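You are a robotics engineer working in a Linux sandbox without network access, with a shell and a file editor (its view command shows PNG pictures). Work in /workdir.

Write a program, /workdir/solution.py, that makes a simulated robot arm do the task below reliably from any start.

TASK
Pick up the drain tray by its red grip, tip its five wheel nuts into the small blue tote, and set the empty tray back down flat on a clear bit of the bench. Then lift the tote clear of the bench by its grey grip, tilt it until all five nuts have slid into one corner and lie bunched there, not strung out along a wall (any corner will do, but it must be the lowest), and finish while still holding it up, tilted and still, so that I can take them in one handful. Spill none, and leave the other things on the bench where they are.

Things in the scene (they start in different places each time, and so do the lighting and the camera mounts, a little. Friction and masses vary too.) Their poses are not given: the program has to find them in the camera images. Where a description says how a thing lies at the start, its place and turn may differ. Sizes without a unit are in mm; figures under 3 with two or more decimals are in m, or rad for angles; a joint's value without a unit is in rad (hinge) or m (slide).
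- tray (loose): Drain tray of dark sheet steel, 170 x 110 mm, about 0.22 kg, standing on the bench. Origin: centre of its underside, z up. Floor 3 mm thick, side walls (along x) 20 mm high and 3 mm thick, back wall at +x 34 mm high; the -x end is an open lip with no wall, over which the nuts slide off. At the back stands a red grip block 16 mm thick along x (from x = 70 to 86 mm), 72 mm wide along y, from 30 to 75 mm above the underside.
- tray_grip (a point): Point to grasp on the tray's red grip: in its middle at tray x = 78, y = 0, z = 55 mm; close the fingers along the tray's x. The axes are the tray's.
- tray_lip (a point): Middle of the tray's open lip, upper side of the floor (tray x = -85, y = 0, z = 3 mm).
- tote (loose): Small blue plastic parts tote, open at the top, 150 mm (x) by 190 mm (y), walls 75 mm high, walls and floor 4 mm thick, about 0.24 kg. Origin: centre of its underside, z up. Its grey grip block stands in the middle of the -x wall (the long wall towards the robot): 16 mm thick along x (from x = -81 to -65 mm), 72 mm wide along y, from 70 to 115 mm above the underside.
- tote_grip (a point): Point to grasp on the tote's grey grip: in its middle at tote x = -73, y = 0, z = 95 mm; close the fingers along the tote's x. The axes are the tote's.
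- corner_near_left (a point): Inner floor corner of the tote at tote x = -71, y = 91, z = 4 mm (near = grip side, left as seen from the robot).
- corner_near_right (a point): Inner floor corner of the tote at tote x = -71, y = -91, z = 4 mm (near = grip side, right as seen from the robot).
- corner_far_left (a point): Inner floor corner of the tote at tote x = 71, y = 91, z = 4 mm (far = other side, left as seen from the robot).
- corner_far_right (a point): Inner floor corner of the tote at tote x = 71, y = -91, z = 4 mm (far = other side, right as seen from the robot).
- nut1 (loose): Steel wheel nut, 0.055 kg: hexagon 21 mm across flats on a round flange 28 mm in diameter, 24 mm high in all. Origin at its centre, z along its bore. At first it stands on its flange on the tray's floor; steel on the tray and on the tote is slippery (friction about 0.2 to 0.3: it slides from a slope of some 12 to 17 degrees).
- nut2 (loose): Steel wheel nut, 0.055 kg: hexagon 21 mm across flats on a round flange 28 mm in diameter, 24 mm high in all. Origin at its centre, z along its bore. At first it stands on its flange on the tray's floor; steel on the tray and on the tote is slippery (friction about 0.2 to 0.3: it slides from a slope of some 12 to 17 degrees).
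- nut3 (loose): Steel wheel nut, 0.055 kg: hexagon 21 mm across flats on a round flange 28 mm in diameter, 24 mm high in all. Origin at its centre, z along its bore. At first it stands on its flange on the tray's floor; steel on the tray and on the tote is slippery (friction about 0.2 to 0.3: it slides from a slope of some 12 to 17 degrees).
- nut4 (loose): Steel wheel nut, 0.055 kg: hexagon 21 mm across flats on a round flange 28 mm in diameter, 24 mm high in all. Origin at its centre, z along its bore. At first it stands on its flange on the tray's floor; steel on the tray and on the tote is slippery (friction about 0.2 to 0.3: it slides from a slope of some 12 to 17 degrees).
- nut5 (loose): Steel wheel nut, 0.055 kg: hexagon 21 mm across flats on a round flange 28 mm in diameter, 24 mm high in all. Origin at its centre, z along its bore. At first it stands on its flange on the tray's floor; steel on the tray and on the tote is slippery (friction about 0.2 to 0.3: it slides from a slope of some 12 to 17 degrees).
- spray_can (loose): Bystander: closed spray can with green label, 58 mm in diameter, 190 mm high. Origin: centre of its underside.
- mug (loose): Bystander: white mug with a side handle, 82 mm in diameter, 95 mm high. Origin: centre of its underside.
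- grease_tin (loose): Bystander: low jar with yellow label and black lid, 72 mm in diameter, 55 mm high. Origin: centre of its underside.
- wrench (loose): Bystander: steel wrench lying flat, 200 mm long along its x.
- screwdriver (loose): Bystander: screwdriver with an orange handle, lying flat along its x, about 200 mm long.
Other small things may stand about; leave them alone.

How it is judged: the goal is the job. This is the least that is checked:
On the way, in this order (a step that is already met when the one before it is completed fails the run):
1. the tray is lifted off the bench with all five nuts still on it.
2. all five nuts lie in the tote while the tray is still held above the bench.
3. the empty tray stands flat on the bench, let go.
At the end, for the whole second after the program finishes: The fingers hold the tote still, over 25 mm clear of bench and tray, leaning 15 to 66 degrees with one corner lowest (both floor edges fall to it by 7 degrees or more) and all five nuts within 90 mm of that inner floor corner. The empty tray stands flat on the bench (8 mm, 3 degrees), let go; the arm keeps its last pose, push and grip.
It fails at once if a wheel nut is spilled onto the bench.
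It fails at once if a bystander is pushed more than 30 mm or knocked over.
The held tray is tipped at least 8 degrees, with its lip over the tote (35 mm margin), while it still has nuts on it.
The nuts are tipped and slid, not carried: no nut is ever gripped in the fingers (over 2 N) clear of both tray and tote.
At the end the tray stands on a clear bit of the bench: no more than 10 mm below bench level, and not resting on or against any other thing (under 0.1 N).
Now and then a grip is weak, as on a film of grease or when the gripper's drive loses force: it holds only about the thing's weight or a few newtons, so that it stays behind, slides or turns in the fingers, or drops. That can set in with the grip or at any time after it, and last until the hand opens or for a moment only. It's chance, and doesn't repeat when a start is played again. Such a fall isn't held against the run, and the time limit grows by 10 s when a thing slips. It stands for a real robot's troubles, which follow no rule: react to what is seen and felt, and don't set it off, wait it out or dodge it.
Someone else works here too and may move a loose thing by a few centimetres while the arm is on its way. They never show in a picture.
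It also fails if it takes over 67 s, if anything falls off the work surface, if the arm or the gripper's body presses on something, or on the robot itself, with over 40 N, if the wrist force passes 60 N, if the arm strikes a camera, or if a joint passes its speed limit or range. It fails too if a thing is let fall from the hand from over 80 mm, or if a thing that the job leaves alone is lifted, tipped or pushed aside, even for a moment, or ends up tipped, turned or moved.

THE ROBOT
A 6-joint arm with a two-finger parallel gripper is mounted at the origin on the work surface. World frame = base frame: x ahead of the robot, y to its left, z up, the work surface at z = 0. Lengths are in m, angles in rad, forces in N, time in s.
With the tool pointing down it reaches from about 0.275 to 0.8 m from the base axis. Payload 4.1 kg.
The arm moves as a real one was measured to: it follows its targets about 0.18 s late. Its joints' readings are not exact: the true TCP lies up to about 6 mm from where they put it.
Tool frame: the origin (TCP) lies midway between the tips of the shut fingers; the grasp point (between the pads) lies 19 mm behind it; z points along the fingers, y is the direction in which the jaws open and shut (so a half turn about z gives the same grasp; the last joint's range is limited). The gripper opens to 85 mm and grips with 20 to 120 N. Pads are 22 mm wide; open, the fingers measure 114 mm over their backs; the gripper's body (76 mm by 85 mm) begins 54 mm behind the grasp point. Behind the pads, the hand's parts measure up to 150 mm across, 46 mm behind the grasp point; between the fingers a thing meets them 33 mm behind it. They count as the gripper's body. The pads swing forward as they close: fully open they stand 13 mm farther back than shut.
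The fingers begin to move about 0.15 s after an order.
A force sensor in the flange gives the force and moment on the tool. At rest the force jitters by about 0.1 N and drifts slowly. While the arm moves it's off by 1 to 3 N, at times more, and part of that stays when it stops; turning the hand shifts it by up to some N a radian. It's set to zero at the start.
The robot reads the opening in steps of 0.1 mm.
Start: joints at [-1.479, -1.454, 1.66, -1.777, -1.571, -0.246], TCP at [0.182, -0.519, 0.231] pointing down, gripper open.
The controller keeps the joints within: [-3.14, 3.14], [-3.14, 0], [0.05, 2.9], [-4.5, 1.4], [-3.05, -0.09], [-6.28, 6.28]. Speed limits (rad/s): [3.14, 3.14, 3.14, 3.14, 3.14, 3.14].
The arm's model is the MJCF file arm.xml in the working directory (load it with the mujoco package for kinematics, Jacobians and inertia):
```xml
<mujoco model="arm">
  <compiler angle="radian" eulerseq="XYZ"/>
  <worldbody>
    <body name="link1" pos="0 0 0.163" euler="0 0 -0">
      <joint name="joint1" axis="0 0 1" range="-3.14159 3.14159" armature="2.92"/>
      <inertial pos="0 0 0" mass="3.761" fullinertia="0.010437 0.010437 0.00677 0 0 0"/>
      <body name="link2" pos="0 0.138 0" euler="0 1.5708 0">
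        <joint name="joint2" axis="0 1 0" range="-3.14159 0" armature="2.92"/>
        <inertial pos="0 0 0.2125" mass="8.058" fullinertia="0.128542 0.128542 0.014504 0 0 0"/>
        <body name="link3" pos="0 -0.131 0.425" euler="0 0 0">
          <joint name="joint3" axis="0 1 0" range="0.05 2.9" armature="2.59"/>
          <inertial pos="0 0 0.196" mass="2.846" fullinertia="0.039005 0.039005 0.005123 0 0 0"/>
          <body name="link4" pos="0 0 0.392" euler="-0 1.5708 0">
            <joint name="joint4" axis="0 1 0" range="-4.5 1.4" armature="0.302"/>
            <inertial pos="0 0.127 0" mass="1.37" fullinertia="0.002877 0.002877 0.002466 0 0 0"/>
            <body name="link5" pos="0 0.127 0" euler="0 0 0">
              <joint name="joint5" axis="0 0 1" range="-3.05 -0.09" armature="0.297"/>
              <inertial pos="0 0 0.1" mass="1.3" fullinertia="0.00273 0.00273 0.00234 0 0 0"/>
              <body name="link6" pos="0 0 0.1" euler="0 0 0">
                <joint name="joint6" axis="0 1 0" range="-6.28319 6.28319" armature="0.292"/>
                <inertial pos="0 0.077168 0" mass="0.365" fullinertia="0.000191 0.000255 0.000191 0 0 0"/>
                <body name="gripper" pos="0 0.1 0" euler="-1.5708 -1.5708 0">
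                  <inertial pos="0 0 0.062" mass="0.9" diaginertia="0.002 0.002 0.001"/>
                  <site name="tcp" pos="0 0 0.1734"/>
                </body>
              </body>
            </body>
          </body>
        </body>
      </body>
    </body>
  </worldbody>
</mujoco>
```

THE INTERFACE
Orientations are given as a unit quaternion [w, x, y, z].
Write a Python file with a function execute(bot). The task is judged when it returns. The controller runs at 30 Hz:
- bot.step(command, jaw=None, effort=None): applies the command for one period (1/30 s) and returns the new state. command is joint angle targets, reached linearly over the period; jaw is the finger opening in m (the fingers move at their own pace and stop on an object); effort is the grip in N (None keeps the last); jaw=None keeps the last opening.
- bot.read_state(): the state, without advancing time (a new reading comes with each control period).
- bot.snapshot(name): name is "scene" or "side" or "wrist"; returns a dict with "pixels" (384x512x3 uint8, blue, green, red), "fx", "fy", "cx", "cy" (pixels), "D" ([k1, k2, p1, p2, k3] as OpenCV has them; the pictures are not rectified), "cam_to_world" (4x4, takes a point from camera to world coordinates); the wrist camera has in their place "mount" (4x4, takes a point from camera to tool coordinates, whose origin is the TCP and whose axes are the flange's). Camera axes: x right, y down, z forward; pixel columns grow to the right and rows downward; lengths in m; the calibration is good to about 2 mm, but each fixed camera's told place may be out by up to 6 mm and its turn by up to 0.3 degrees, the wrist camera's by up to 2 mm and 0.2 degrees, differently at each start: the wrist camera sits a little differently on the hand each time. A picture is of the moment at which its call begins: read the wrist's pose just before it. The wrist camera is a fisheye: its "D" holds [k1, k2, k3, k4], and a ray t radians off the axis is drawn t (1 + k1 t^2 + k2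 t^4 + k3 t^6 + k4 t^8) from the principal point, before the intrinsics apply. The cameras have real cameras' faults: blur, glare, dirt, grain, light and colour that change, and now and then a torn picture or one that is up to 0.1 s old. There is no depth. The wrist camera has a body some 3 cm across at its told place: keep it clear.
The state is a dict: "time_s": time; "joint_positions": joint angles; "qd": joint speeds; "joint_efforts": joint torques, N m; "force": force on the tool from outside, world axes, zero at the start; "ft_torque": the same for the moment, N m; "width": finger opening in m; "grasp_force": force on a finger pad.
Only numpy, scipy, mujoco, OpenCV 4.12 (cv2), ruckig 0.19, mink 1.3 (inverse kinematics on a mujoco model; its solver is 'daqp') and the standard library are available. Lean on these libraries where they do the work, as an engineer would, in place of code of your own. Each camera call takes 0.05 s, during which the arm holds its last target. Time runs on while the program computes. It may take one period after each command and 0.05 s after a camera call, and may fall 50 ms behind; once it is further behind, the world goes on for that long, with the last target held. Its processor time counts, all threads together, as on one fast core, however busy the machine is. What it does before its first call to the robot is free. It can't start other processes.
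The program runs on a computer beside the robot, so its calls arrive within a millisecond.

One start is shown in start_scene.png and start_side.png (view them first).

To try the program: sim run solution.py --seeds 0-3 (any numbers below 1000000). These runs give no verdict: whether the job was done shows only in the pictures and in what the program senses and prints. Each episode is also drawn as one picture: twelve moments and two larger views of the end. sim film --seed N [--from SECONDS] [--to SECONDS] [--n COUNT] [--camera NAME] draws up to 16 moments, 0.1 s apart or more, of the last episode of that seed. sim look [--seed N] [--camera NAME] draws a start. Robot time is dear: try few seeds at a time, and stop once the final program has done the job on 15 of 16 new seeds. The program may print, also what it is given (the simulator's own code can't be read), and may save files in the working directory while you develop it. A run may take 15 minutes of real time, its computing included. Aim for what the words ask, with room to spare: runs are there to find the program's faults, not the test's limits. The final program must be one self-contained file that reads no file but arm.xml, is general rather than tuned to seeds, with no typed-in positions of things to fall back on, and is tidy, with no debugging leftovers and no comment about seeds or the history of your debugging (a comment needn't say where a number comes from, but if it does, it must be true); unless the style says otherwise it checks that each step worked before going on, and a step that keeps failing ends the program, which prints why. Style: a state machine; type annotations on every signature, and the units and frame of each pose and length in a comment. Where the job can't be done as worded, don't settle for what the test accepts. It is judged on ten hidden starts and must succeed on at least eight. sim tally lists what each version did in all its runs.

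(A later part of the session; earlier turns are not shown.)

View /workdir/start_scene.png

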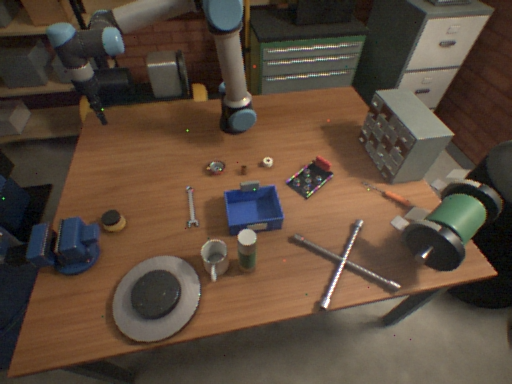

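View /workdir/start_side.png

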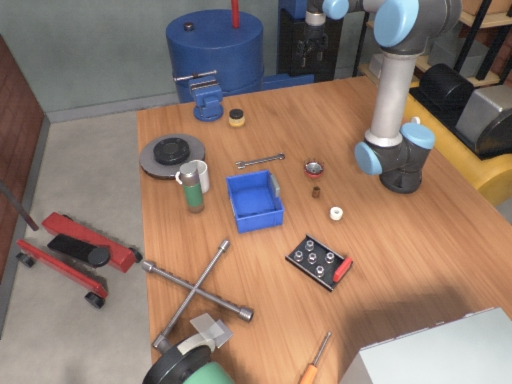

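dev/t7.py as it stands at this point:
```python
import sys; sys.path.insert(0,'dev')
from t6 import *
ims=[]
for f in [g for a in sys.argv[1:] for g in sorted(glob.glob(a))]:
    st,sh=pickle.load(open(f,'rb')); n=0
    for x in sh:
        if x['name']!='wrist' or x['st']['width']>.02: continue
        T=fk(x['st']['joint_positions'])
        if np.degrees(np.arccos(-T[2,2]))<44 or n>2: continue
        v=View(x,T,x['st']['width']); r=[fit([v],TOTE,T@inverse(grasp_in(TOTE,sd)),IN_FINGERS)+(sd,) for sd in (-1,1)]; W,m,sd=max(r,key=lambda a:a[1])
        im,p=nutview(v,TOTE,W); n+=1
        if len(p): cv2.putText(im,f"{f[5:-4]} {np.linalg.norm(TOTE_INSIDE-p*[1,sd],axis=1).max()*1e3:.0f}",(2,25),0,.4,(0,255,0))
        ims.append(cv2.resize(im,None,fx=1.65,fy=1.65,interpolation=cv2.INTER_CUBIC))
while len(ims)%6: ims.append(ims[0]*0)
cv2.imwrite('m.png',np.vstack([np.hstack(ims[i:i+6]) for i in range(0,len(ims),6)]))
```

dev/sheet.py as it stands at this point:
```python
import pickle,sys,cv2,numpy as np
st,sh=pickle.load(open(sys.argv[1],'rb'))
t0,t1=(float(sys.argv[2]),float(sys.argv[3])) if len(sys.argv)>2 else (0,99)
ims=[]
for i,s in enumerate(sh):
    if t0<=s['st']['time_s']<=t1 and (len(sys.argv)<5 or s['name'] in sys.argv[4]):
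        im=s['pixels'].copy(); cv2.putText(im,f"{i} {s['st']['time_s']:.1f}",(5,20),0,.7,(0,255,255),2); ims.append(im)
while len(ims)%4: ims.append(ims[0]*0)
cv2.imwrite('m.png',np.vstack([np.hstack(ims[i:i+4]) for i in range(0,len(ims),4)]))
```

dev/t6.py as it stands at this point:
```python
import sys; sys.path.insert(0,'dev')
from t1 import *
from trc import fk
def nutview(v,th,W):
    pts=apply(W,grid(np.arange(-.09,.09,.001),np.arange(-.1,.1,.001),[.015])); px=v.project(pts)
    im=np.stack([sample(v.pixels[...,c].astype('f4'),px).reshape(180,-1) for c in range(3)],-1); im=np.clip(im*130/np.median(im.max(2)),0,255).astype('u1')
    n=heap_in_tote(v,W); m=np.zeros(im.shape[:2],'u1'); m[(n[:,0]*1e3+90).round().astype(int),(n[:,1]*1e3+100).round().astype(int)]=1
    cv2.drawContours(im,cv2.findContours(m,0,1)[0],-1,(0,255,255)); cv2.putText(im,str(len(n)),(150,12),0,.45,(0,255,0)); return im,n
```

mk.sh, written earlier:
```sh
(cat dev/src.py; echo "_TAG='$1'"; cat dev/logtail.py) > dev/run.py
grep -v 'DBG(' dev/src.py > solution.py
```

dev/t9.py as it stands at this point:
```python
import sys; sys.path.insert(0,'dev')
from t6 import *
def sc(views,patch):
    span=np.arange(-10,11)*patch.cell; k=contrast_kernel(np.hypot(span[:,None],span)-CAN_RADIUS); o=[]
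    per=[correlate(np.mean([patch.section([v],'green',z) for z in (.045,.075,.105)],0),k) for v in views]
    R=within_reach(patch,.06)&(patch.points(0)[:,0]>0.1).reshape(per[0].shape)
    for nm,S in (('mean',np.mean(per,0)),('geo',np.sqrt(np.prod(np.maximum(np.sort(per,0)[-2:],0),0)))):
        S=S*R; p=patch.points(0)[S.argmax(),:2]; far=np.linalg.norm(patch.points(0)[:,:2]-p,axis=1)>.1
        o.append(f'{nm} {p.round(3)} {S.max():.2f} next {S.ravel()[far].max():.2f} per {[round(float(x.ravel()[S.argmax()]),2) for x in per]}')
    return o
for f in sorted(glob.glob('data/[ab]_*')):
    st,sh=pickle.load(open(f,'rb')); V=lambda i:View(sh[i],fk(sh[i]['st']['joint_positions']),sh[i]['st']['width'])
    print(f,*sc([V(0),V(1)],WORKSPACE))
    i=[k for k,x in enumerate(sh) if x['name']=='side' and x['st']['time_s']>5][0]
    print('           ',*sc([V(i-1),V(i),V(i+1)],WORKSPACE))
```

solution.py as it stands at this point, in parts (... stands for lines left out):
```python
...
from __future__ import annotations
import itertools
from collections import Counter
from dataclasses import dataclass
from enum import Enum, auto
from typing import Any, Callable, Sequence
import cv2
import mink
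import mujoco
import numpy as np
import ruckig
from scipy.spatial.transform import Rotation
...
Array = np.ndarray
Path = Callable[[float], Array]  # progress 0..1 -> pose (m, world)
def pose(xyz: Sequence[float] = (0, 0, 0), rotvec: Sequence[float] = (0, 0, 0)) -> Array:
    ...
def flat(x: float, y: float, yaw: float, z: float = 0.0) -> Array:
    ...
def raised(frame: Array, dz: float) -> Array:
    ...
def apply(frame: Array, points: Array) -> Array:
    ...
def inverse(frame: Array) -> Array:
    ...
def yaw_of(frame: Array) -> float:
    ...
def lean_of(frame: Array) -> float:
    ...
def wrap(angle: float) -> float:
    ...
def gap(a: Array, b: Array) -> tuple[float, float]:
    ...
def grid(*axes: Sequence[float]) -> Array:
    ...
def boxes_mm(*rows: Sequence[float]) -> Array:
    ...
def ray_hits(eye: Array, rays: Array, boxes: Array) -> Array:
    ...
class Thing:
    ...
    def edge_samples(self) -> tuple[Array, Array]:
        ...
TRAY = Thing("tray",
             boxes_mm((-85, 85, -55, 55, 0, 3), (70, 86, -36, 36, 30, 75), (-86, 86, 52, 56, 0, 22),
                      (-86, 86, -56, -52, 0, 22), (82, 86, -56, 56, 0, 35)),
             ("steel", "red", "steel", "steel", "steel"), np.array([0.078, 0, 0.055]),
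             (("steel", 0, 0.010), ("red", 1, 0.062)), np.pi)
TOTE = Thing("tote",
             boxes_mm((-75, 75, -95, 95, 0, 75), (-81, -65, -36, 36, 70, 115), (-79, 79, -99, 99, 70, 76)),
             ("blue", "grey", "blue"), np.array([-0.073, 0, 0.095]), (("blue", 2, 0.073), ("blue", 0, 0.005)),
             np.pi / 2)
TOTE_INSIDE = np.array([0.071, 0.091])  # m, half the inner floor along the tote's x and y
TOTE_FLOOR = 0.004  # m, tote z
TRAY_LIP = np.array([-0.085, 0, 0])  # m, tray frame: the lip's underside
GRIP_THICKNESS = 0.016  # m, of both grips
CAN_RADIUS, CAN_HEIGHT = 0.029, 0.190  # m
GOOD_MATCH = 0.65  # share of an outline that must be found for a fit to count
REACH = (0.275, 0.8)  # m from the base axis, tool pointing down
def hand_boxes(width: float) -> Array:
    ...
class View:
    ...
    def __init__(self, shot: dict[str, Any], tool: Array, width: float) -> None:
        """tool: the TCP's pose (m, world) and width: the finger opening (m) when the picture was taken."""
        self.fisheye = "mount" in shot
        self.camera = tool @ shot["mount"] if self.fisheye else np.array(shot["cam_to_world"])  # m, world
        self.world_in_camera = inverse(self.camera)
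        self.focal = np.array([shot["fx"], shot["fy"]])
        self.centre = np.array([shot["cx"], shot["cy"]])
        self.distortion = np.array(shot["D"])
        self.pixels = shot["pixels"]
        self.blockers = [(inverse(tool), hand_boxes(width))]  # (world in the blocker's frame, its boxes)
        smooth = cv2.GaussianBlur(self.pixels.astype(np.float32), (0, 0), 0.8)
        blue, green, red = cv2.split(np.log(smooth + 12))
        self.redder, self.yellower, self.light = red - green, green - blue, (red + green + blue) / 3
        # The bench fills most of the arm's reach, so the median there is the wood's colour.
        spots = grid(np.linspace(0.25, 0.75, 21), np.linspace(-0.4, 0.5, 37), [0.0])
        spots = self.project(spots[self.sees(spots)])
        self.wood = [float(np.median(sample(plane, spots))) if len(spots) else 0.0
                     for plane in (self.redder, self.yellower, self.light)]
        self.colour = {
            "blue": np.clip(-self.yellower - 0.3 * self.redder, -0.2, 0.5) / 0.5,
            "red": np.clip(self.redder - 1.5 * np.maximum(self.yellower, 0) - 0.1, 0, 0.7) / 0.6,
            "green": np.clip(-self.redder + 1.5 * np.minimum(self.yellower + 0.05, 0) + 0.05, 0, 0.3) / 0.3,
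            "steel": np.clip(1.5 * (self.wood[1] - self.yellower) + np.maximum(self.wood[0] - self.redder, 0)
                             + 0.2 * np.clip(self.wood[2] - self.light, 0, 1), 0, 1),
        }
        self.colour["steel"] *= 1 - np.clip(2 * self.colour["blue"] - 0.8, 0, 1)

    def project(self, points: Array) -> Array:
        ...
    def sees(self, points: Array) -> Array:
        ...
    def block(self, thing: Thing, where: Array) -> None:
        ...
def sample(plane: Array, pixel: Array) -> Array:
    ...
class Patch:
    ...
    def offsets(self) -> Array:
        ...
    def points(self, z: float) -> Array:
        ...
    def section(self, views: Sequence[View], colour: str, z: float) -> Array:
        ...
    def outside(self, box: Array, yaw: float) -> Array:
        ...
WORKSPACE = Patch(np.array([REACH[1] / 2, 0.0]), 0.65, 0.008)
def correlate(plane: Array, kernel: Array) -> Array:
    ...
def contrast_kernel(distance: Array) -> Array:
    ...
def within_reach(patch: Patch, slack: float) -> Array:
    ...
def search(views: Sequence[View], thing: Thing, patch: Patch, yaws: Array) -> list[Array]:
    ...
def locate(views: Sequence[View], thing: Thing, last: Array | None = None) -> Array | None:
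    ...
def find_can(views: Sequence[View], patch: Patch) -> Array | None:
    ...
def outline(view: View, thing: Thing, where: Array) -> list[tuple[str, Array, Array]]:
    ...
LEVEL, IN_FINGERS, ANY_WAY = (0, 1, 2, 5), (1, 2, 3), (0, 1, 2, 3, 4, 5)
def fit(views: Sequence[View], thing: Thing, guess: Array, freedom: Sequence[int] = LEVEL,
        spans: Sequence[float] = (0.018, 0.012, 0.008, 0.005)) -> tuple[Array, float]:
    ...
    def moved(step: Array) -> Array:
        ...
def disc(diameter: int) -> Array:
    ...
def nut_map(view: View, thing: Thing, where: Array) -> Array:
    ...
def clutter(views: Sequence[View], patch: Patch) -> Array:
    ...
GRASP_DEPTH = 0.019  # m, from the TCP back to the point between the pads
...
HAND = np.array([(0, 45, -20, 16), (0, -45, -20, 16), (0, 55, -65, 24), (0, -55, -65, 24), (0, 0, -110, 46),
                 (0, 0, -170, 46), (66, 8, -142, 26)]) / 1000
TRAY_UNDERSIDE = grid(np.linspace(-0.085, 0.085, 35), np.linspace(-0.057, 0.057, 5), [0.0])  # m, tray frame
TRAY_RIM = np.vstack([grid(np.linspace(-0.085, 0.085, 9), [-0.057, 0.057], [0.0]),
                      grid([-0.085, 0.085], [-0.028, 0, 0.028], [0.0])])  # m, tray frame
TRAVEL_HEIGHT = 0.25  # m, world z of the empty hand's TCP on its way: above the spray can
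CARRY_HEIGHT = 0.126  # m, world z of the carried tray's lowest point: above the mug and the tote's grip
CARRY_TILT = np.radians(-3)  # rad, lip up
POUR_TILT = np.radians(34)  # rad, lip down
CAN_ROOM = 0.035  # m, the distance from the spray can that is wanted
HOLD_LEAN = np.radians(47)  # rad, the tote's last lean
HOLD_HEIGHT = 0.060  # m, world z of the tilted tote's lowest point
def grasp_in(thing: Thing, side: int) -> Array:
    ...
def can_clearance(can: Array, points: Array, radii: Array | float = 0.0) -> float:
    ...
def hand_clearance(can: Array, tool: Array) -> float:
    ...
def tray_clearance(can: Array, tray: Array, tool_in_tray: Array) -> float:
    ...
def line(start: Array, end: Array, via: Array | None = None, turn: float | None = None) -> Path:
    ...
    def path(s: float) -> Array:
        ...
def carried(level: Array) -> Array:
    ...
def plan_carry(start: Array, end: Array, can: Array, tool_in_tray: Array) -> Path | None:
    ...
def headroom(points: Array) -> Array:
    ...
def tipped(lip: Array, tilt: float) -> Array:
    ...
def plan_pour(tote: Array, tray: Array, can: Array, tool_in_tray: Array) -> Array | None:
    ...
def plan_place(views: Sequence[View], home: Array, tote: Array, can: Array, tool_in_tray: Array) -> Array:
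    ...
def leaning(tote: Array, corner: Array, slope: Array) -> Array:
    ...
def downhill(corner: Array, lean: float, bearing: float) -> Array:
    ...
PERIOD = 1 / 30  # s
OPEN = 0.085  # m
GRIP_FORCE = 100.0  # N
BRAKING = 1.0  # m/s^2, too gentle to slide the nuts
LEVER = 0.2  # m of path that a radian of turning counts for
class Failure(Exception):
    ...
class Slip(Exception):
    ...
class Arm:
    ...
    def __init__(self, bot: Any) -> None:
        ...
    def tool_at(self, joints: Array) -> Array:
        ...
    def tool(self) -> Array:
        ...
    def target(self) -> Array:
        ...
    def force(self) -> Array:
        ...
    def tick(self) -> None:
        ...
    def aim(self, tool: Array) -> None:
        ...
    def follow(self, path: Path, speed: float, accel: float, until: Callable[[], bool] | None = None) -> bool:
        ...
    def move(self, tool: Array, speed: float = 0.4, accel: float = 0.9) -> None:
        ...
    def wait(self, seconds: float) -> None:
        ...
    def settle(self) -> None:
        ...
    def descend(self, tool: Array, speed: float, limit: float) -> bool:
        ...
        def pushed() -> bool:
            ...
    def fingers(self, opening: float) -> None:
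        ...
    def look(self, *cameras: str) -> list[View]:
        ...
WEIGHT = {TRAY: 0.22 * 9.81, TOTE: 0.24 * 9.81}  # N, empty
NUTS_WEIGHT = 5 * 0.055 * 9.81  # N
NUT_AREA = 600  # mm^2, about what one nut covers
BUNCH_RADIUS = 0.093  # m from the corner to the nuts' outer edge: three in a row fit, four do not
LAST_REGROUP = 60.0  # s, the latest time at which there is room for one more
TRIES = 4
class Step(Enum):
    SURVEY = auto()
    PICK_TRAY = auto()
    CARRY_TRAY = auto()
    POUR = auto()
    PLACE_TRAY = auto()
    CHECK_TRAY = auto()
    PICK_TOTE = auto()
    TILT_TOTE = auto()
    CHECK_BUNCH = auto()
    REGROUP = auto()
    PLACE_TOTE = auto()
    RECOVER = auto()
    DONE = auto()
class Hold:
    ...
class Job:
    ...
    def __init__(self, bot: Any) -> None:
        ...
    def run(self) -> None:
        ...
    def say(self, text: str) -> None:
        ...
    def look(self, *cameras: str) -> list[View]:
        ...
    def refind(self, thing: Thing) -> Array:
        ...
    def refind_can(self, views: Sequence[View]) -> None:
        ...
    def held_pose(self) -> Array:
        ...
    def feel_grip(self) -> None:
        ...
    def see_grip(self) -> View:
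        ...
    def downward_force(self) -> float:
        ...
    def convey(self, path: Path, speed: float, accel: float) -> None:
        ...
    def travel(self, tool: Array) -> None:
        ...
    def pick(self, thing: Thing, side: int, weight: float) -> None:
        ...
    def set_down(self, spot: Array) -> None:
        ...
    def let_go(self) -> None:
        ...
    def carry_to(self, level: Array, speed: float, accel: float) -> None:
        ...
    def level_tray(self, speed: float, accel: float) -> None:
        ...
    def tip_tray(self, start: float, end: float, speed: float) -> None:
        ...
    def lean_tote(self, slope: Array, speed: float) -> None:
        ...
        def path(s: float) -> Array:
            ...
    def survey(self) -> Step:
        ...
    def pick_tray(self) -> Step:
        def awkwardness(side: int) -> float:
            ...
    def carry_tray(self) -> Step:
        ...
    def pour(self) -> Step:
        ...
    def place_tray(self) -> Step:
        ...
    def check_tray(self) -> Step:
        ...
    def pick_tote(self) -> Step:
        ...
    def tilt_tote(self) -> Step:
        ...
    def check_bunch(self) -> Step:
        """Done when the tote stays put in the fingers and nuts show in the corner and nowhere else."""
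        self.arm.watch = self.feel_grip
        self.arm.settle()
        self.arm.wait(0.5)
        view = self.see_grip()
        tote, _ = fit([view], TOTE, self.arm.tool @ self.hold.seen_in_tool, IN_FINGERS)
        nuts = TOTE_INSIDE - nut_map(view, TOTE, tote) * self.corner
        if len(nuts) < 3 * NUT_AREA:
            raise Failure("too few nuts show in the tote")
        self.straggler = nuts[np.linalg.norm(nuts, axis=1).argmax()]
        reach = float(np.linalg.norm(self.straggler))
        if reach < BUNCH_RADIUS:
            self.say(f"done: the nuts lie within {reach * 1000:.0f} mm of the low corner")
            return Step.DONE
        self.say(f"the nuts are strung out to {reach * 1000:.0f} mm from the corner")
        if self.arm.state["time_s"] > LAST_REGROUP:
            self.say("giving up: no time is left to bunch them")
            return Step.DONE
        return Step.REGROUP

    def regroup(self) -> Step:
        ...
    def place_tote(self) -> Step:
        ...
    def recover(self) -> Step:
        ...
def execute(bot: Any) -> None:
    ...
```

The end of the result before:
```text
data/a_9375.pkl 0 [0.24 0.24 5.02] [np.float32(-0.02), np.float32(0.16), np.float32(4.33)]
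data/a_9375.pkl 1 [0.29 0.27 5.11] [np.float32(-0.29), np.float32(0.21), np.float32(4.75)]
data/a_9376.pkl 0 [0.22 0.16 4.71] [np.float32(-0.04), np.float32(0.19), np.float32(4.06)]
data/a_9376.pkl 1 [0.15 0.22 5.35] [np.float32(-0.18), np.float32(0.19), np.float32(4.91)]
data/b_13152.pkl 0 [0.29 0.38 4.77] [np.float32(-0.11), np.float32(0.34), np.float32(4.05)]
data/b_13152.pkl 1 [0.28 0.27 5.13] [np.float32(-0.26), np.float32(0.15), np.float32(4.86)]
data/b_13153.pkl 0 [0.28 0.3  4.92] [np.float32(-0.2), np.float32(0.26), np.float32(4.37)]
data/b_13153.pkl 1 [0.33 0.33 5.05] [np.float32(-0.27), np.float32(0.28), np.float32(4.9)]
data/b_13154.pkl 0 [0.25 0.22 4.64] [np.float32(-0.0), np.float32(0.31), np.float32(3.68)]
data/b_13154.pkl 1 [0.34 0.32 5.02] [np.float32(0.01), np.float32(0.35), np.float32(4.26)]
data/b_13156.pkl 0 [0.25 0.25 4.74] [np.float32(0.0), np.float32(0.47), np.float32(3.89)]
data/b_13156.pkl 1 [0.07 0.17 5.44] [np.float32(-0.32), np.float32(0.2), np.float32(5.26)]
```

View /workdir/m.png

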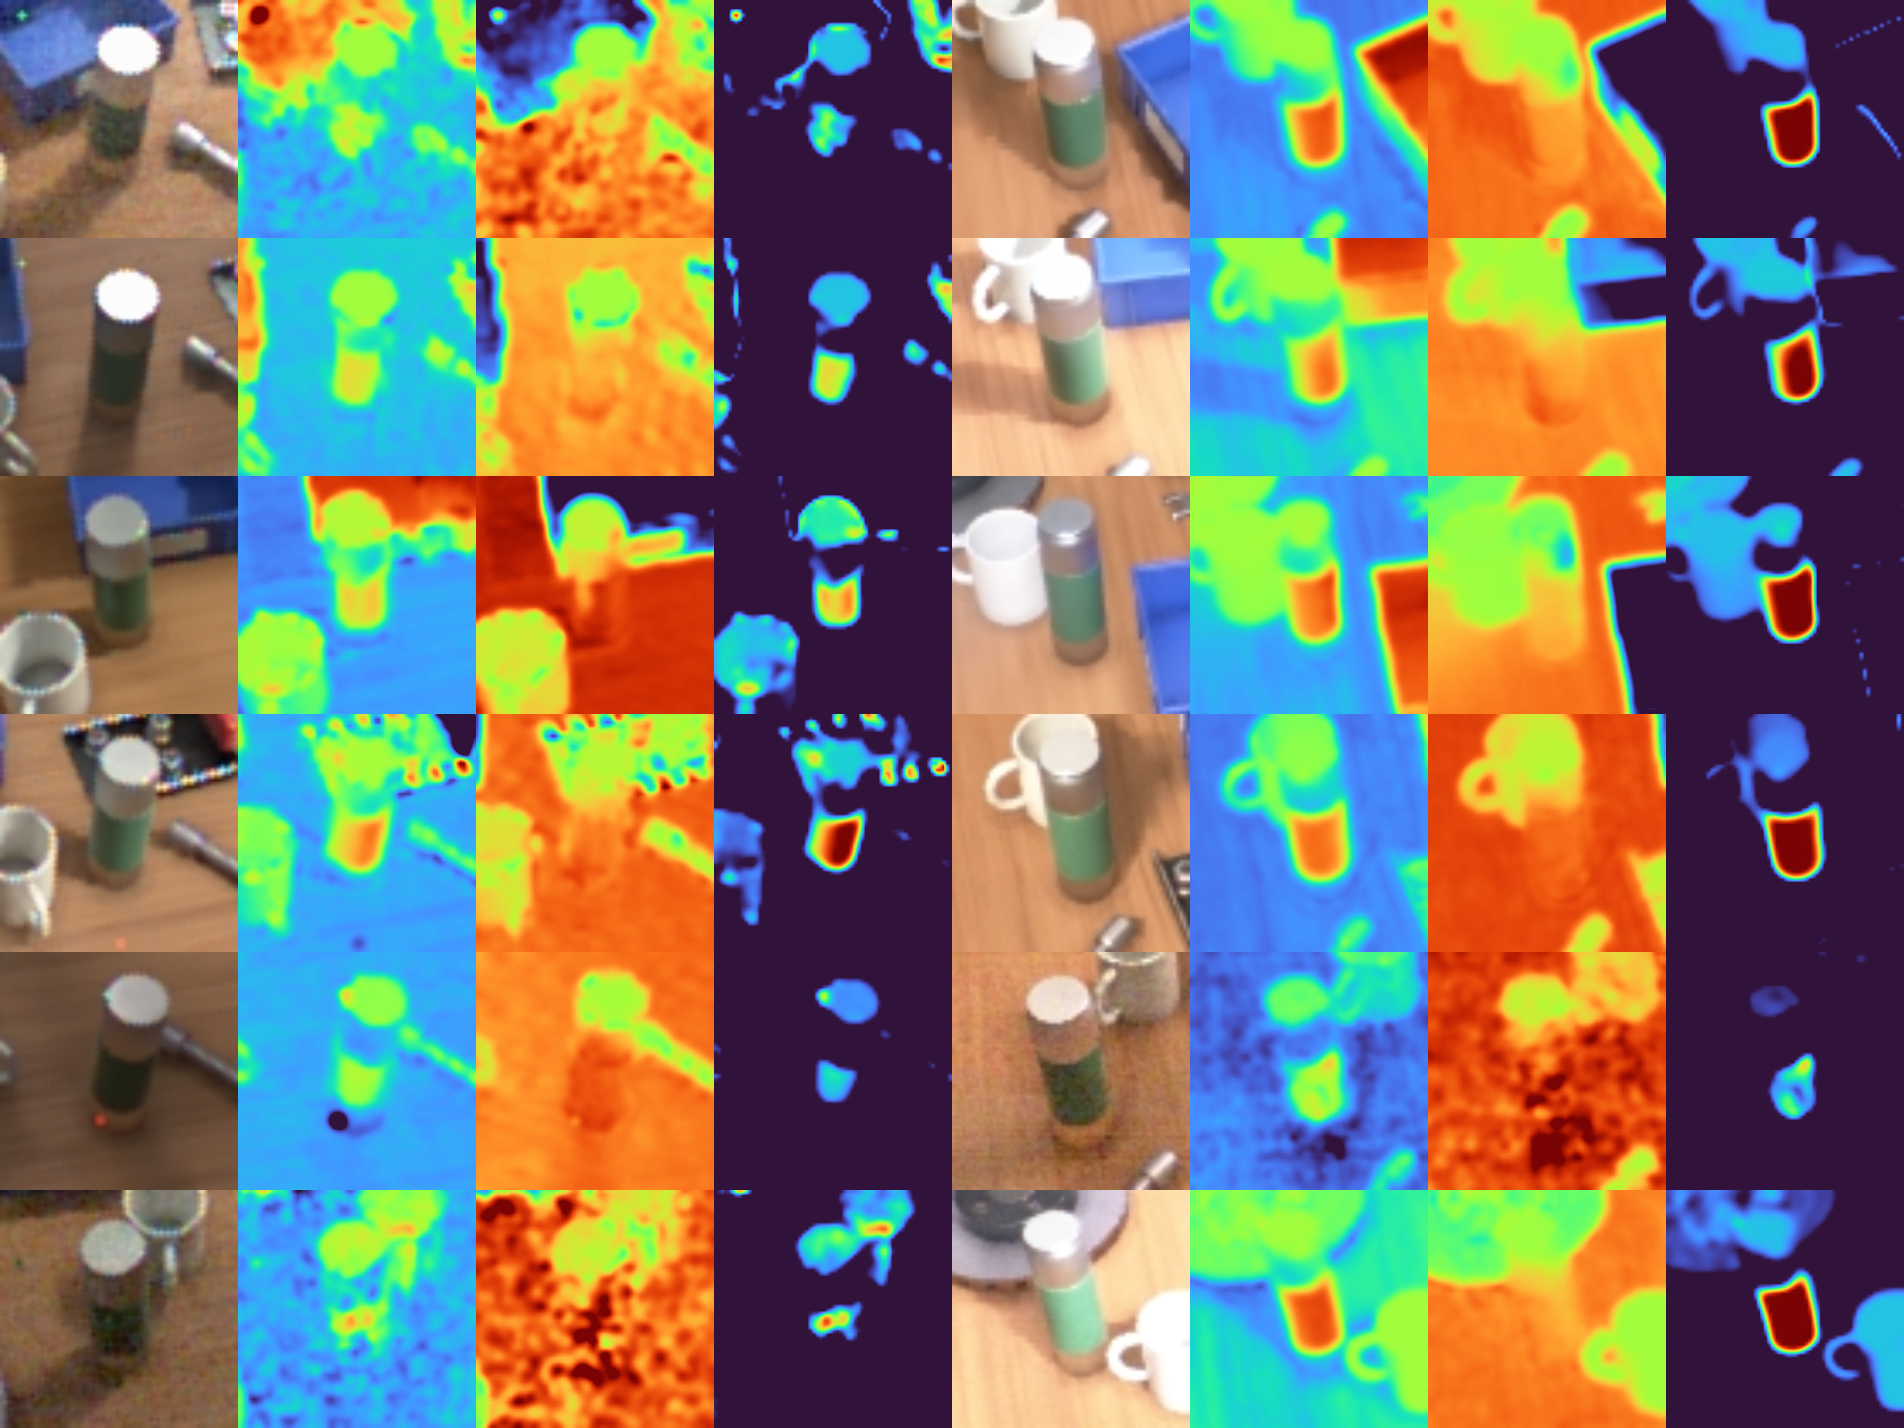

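```bash
cd /workdir; python - <<'E'
s=open('dev/src.py').read()
a=s.index('            "green"'); b=s.index('            "steel": np')
s=s[:a]+'''            "green": np.clip(cv2.blur(np.minimum(self.yellower - 0.08, 0.18) - self.redder, (3, 3)), 0, 0.2) / 0.2
            * (self.yellower > 0),
'''+s[b:]
s=s.replace("max(0.17, 3.2 *","max(0.14, 3 *").replace("cv2.MORPH_CLOSE, disc(17))","cv2.MORPH_CLOSE, disc(21))").replace("len(nuts) < 3 * NUT_AREA","len(nuts) < 2 * NUT_AREA")
open('dev/src.py','w').write(s)
E
python dev/t9.py | sed 's/mean.*geo/geo/'; python dev/t7.py 'data/[ab]_*'
```

View /workdir/m.png

```text
data/a_9375.pkl geo [0.676 0.064] 0.36 next 0.01 per [0.24, 0.56]
            geo [0.676 0.072] 0.56 next 0.05 per [0.56, 0.57, 0.18]
data/a_9376.pkl geo [0.7   0.064] 0.40 next 0.05 per [0.36, 0.43]
            geo [0.7   0.064] 0.43 next 0.04 per [0.14, 0.46, 0.41]
data/b_13152.pkl geo [ 0.692 -0.072] 0.55 next 0.02 per [0.59, 0.52]
            geo [ 0.692 -0.072] 0.55 next 0.02 per [0.0, 0.52, 0.58]
data/b_13153.pkl geo [0.7   0.064] 0.59 next 0.01 per [0.58, 0.61]
            geo [0.7   0.072] 0.60 next 0.01 per [0.58, 0.62, 0.49]
data/b_13154.pkl geo [0.748 0.072] 0.37 next 0.01 per [0.34, 0.4]
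            geo [0.748 0.072] 0.36 next 0.03 per [0.2, 0.39, 0.33]
data/b_13156.pkl geo [ 0.772 -0.104] 0.45 next 0.11 per [0.35, 0.59]
            geo [0.684 0.52 ] 0.03 next 0.00 per [0.03, 0.02, 0.04]
```

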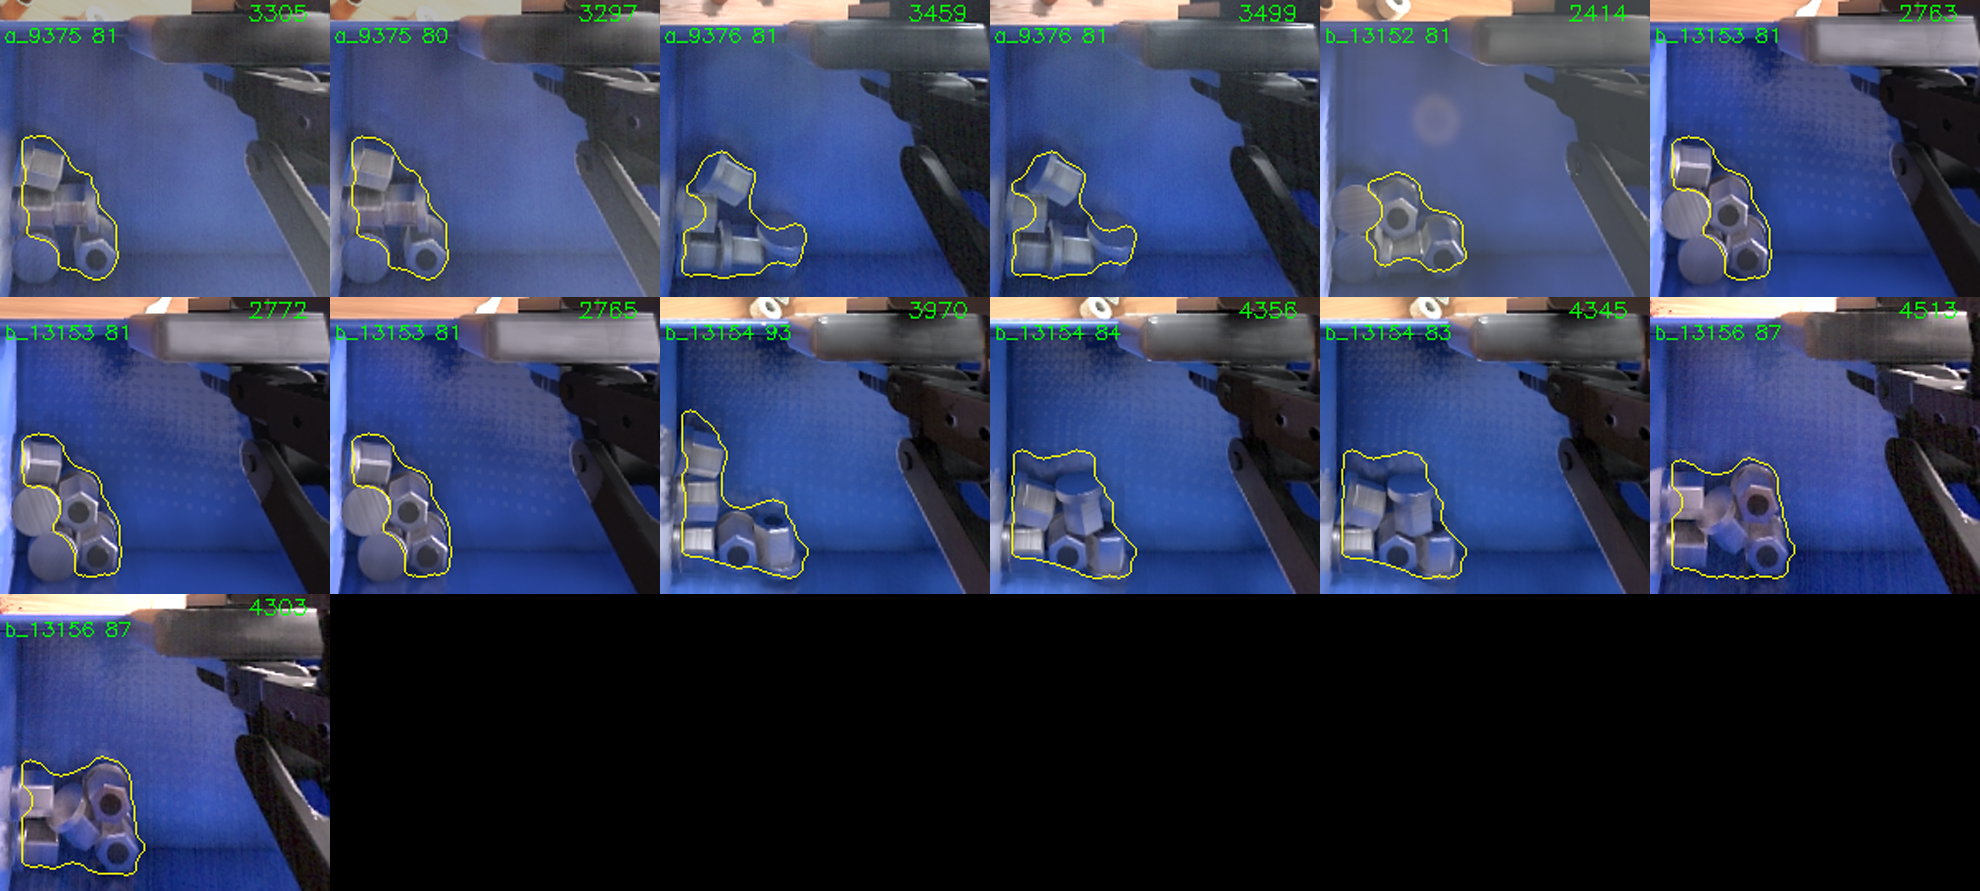

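```bash
cd /workdir; sed -i 's/score.max() > 0.1 else/score.max() > 0.15 else/' dev/src.py; sh dev/mk.sh c; sim run dev/run.py --seeds 10,19,7,14 | grep -v see_grip
```

```text
seed 10: ran (37.85 s, 0.38 s of it while the program computed)
  peaks (forces smoothed over 0.04 s; joint_speed as a share of its limit): {'wrist_N': 17.59, 'joint_speed': 0.54}
  printed:
    [ 7.5 s]    load 5.360 4.856
    [ 9.3 s]    tote (586.9,-132.5,0.0|17.1,0.0) lip (3.0,48.0,0.0|100.0,0.0) can [0.639 0.067] 0.258 0.632
    [12.2 s]    tote (586.2,-130.1,0.0|18.3,0.0) lip (3.0,48.0,0.0|100.0,0.0) can [0.634 0.072] 0.003 0.021
    [19.9 s]    home (464.9,237.9,0.0|80.9,0.0) spot (464.9,237.9,0.0|80.9,0.0)
    [23.7 s]    touch z 0.000
    [25.6 s]    tray (465.5,238.9,-1.4|81.0,0.8) 0.926 True
    [32.9 s]    load 5.943 5.052
    [36.5 s] done: the nuts lie within 83 mm of the low corner
    log data/c_22184.pkl
seed 19: ran (46.26 s, 0.46 s of it while the program computed)
  peaks (forces smoothed over 0.04 s; joint_speed as a share of its limit): {'wrist_N': 15.15, 'joint_speed': 0.76}
  printed:
    [ 7.5 s]    load 5.423 4.856
    [ 9.2 s]    tote (584.0,-128.9,0.0|-9.3,0.0) lip (11.0,-35.0,0.0|-50.0,0.0) can [0.668 0.064] 0.416 2.092
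    [15.9 s]    tote (587.8,-132.1,0.0|-9.3,0.0) lip (11.0,-35.0,0.0|-50.0,0.0) can [0.668 0.064] 0.005 0.001
    [22.5 s]    home (509.6,158.8,0.0|60.6,0.0) spot (509.6,158.8,0.0|60.6,0.0)
    [28.9 s]    touch z 0.000
    [30.7 s]    tray (509.9,159.1,-0.8|60.5,1.6) 0.772 True
    [38.0 s]    load 5.295 5.052
    [41.6 s] the nuts are strung out to 94 mm from the corner
    [44.9 s] done: the nuts lie within 92 mm of the low corner
    log data/c_22187.pkl
seed 7: ran (36.53 s, 0.41 s of it while the program computed)
  peaks (forces smoothed over 0.04 s; joint_speed as a share of its limit): {'wrist_N': 17.08, 'joint_speed': 0.5}
  printed:
    [ 7.6 s]    load 5.003 4.856
    [ 9.4 s]    tote (502.4,-178.0,0.0|-7.9,0.0) lip (3.0,35.0,0.0|80.0,0.0) can [0.692 0.136] 0.274 0.060
    [11.9 s]    tote (504.0,-178.2,0.0|-8.4,0.0) lip (3.0,35.0,0.0|90.0,0.0) can [0.692 0.136] 0.012 0.166
    [18.7 s]    home (504.6,209.7,0.0|68.6,0.0) spot (504.6,209.7,0.0|68.6,0.0)
    [22.4 s]    touch z 0.000
    [24.3 s]    tray (504.8,210.0,2.2|68.8,0.6) 0.968 True
    [31.6 s]    load 6.146 5.052
    [35.2 s] done: the nuts lie within 87 mm of the low corner
    log data/c_22189.pkl
seed 14: ran (2.63 s, 0.92 s of it while the program computed)
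  peaks (forces smoothed over 0.04 s; joint_speed as a share of its limit): {'wrist_N': 0.02, 'joint_speed': 0.0}
  printed:
    [ 0.1 s] SURVEY: the spray can is not seen
    [ 0.4 s] SURVEY: the spray can is not seen
    [ 0.7 s] SURVEY: the spray can is not seen
    [ 1.1 s] SURVEY: the spray can is not seen
    [ 1.1 s] giving up: SURVEY failed 4 times
    log data/c_22186.pkl
seed 7 drawn, picture: /workdir/pics/film_15_7.png
seed 10 drawn, picture: /workdir/pics/film_15_10.png
seed 19 drawn, picture: /workdir/pics/film_15_19.png
4 run
```

```bash
cd /workdir; python dev/t7.py 'data/c_*'; cp m.png m2.png; sed -i "s/data\/\[ab\]_\*/data\/c_22186*/; s/^    i=\[k.*/    continue/" dev/t9.py; python dev/t9.py; python dev/sheet.py data/c_22186.pkl 0 0.5; sim film --seed 19 --from 9 --to 27 --n 16 --camera side
```

View /workdir/m.png

View /workdir/m2.png

```text
data/c_22186.pkl mean [0.724 0.096] 0.33 next 0.12 per [0.62, 0.03] geo [0.724 0.104] 0.14 next 0.04 per [0.59, 0.03]
picture: /workdir/pics/part_0_19.png
```

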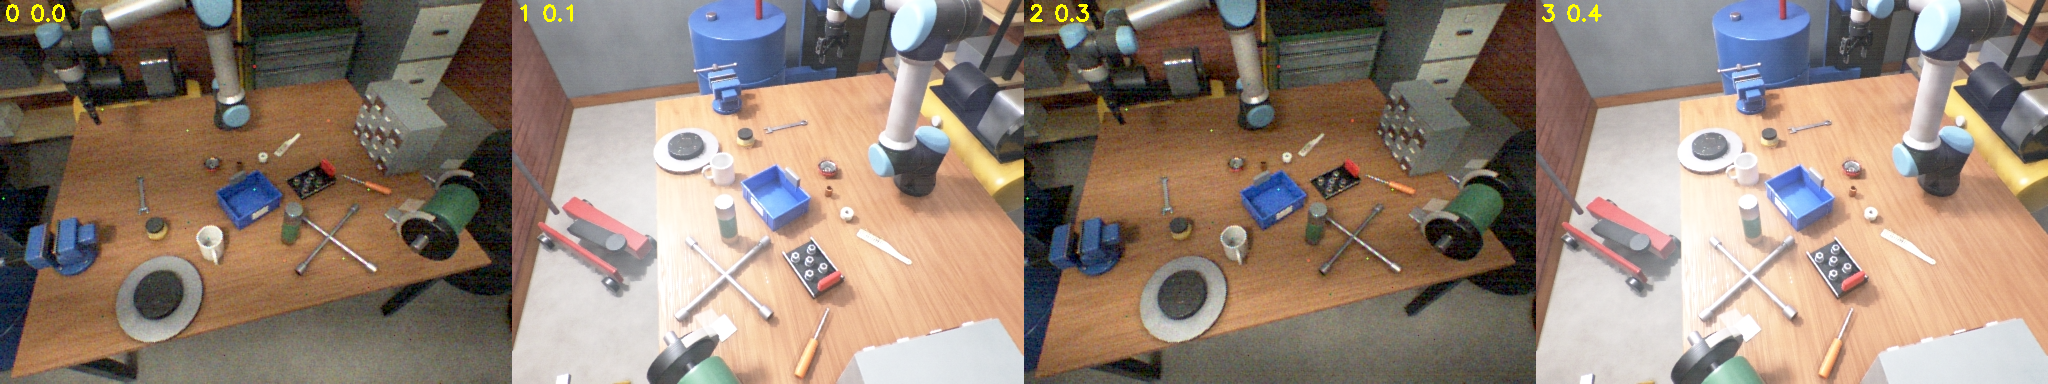

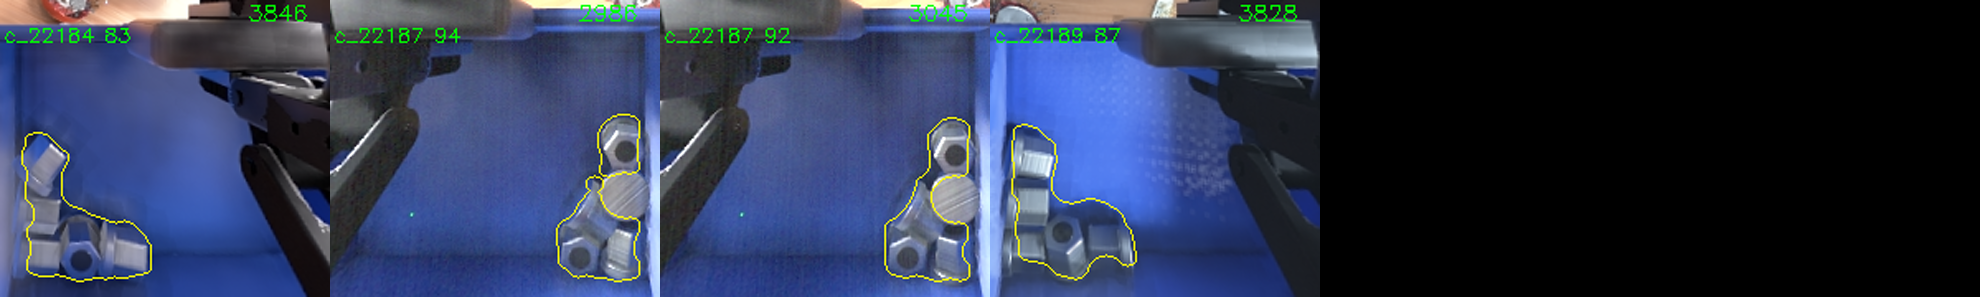

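View /workdir/pics/part_0_19.png

```bash
cd /workdir; cat > dev/t11.py <<'E'
import sys; sys.path.insert(0,'dev')
from t6 import *
span=np.arange(-10,11)*.008; k=contrast_kernel(np.hypot(span[:,None],span)-CAN_RADIUS); P=WORKSPACE
def g0(v): return v.colour['green']
def g1(v): 
    return np.clip(cv2.blur(np.minimum(v.yellower-v.wood[1]+v.wood[0]-.06,v.wood[0]-.08)-v.redder,(3,3)),0,.17)/.17*(v.yellower>v.wood[1]-.35)*(v.yellower>-.15)
for f in sorted(glob.glob('data/[a-z]_*')):
    st,sh=pickle.load(open(f,'rb')); V=[View(sh[i],fk(sh[i]['st']['joint_positions']),.085) for i in (0,1)]; o=f
    for g in (g0,g1):
        for v in V: v.colour['green']=g(v)
        per=[correlate(np.mean([P.section([v],'green',z) for z in (.045,.075,.105)],0),k) for v in V]
        S=np.sqrt(np.prod(np.maximum(per,0),0))*within_reach(P,.06); p=P.points(0)[S.argmax(),:2]; far=np.linalg.norm(P.points(0)[:,:2]-p,axis=1)>.1
        o+=f' | {p.round(3)} {S.max():.2f} next {S.ravel()[far].max():.2f} {[round(float(x.ravel()[S.argmax()]),2) for x in per]}'
    u=V[1].project(np.array([[*p,.075]]))[0].astype(int); print(o,np.round(V[1].wood,2),[cv2.blur(q,(5,5))[u[1],u[0]].round(2).item() for q in (V[1].redder,V[1].yellower)])
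E
python dev/t11.py
```

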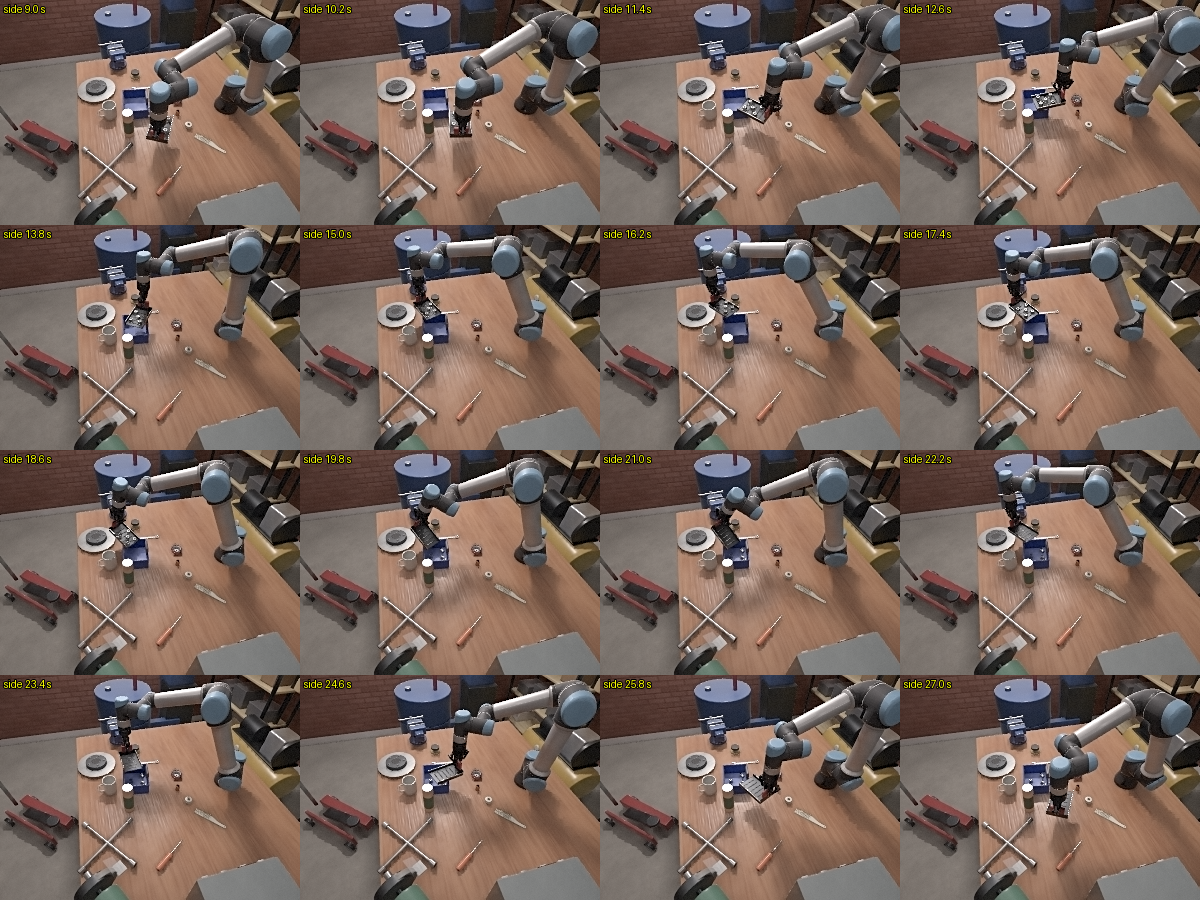

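```text
data/a_9375.pkl | [0.676 0.064] 0.36 next 0.01 [0.24, 0.56] | [0.676 0.064] 0.43 next 0.03 [0.32, 0.58] [0.29 0.27 5.11] [-0.28999999165534973, 0.20999999344348907]
data/a_9376.pkl | [0.7   0.064] 0.40 next 0.05 [0.36, 0.43] | [0.692 0.064] 0.43 next 0.02 [0.38, 0.48] [0.15 0.22 5.35] [-0.20999999344348907, 0.1899999976158142]
data/b_13152.pkl | [ 0.692 -0.072] 0.55 next 0.02 [0.59, 0.52] | [ 0.692 -0.072] 0.56 next 0.03 [0.59, 0.53] [0.28 0.27 5.13] [-0.25, 0.15000000596046448]
data/b_13153.pkl | [0.7   0.064] 0.59 next 0.01 [0.58, 0.61] | [0.7   0.064] 0.60 next 0.03 [0.59, 0.61] [0.33 0.33 5.05] [-0.27000001072883606, 0.2800000011920929]
data/b_13154.pkl | [0.748 0.072] 0.37 next 0.01 [0.34, 0.4] | [0.748 0.072] 0.44 next 0.06 [0.37, 0.52] [0.34 0.32 5.02] [-0.019999999552965164, 0.4300000071525574]
data/b_13156.pkl | [ 0.772 -0.104] 0.45 next 0.11 [0.35, 0.59] | [ 0.772 -0.104] 0.45 next 0.00 [0.36, 0.55] [0.07 0.17 5.44] [-0.3199999928474426, 0.20000000298023224]
data/c_22184.pkl | [0.644 0.072] 0.23 next 0.02 [0.12, 0.43] | [0.644 0.072] 0.37 next 0.05 [0.26, 0.52] [0.25 0.2  5.17] [-0.14000000059604645, 0.14000000059604645]
data/c_22186.pkl | [0.724 0.104] 0.14 next 0.04 [0.59, 0.03] | [0.724 0.104] 0.22 next 0.03 [0.6, 0.08] [0.17 0.17 5.34] [-0.07999999821186066, 0.029999999329447746]
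data/c_22187.pkl | [0.668 0.064] 0.22 next 0.01 [0.53, 0.1] | [0.668 0.064] 0.43 next 0.05 [0.58, 0.32] [0.22 0.17 5.21] [-0.03999999910593033, 0.09000000357627869]
data/c_22189.pkl | [0.692 0.136] 0.56 next 0.03 [0.56, 0.55] | [0.692 0.136] 0.55 next 0.03 [0.59, 0.51] [0.16 0.23 5.29] [-0.2199999988079071, 0.15000000596046448]
```

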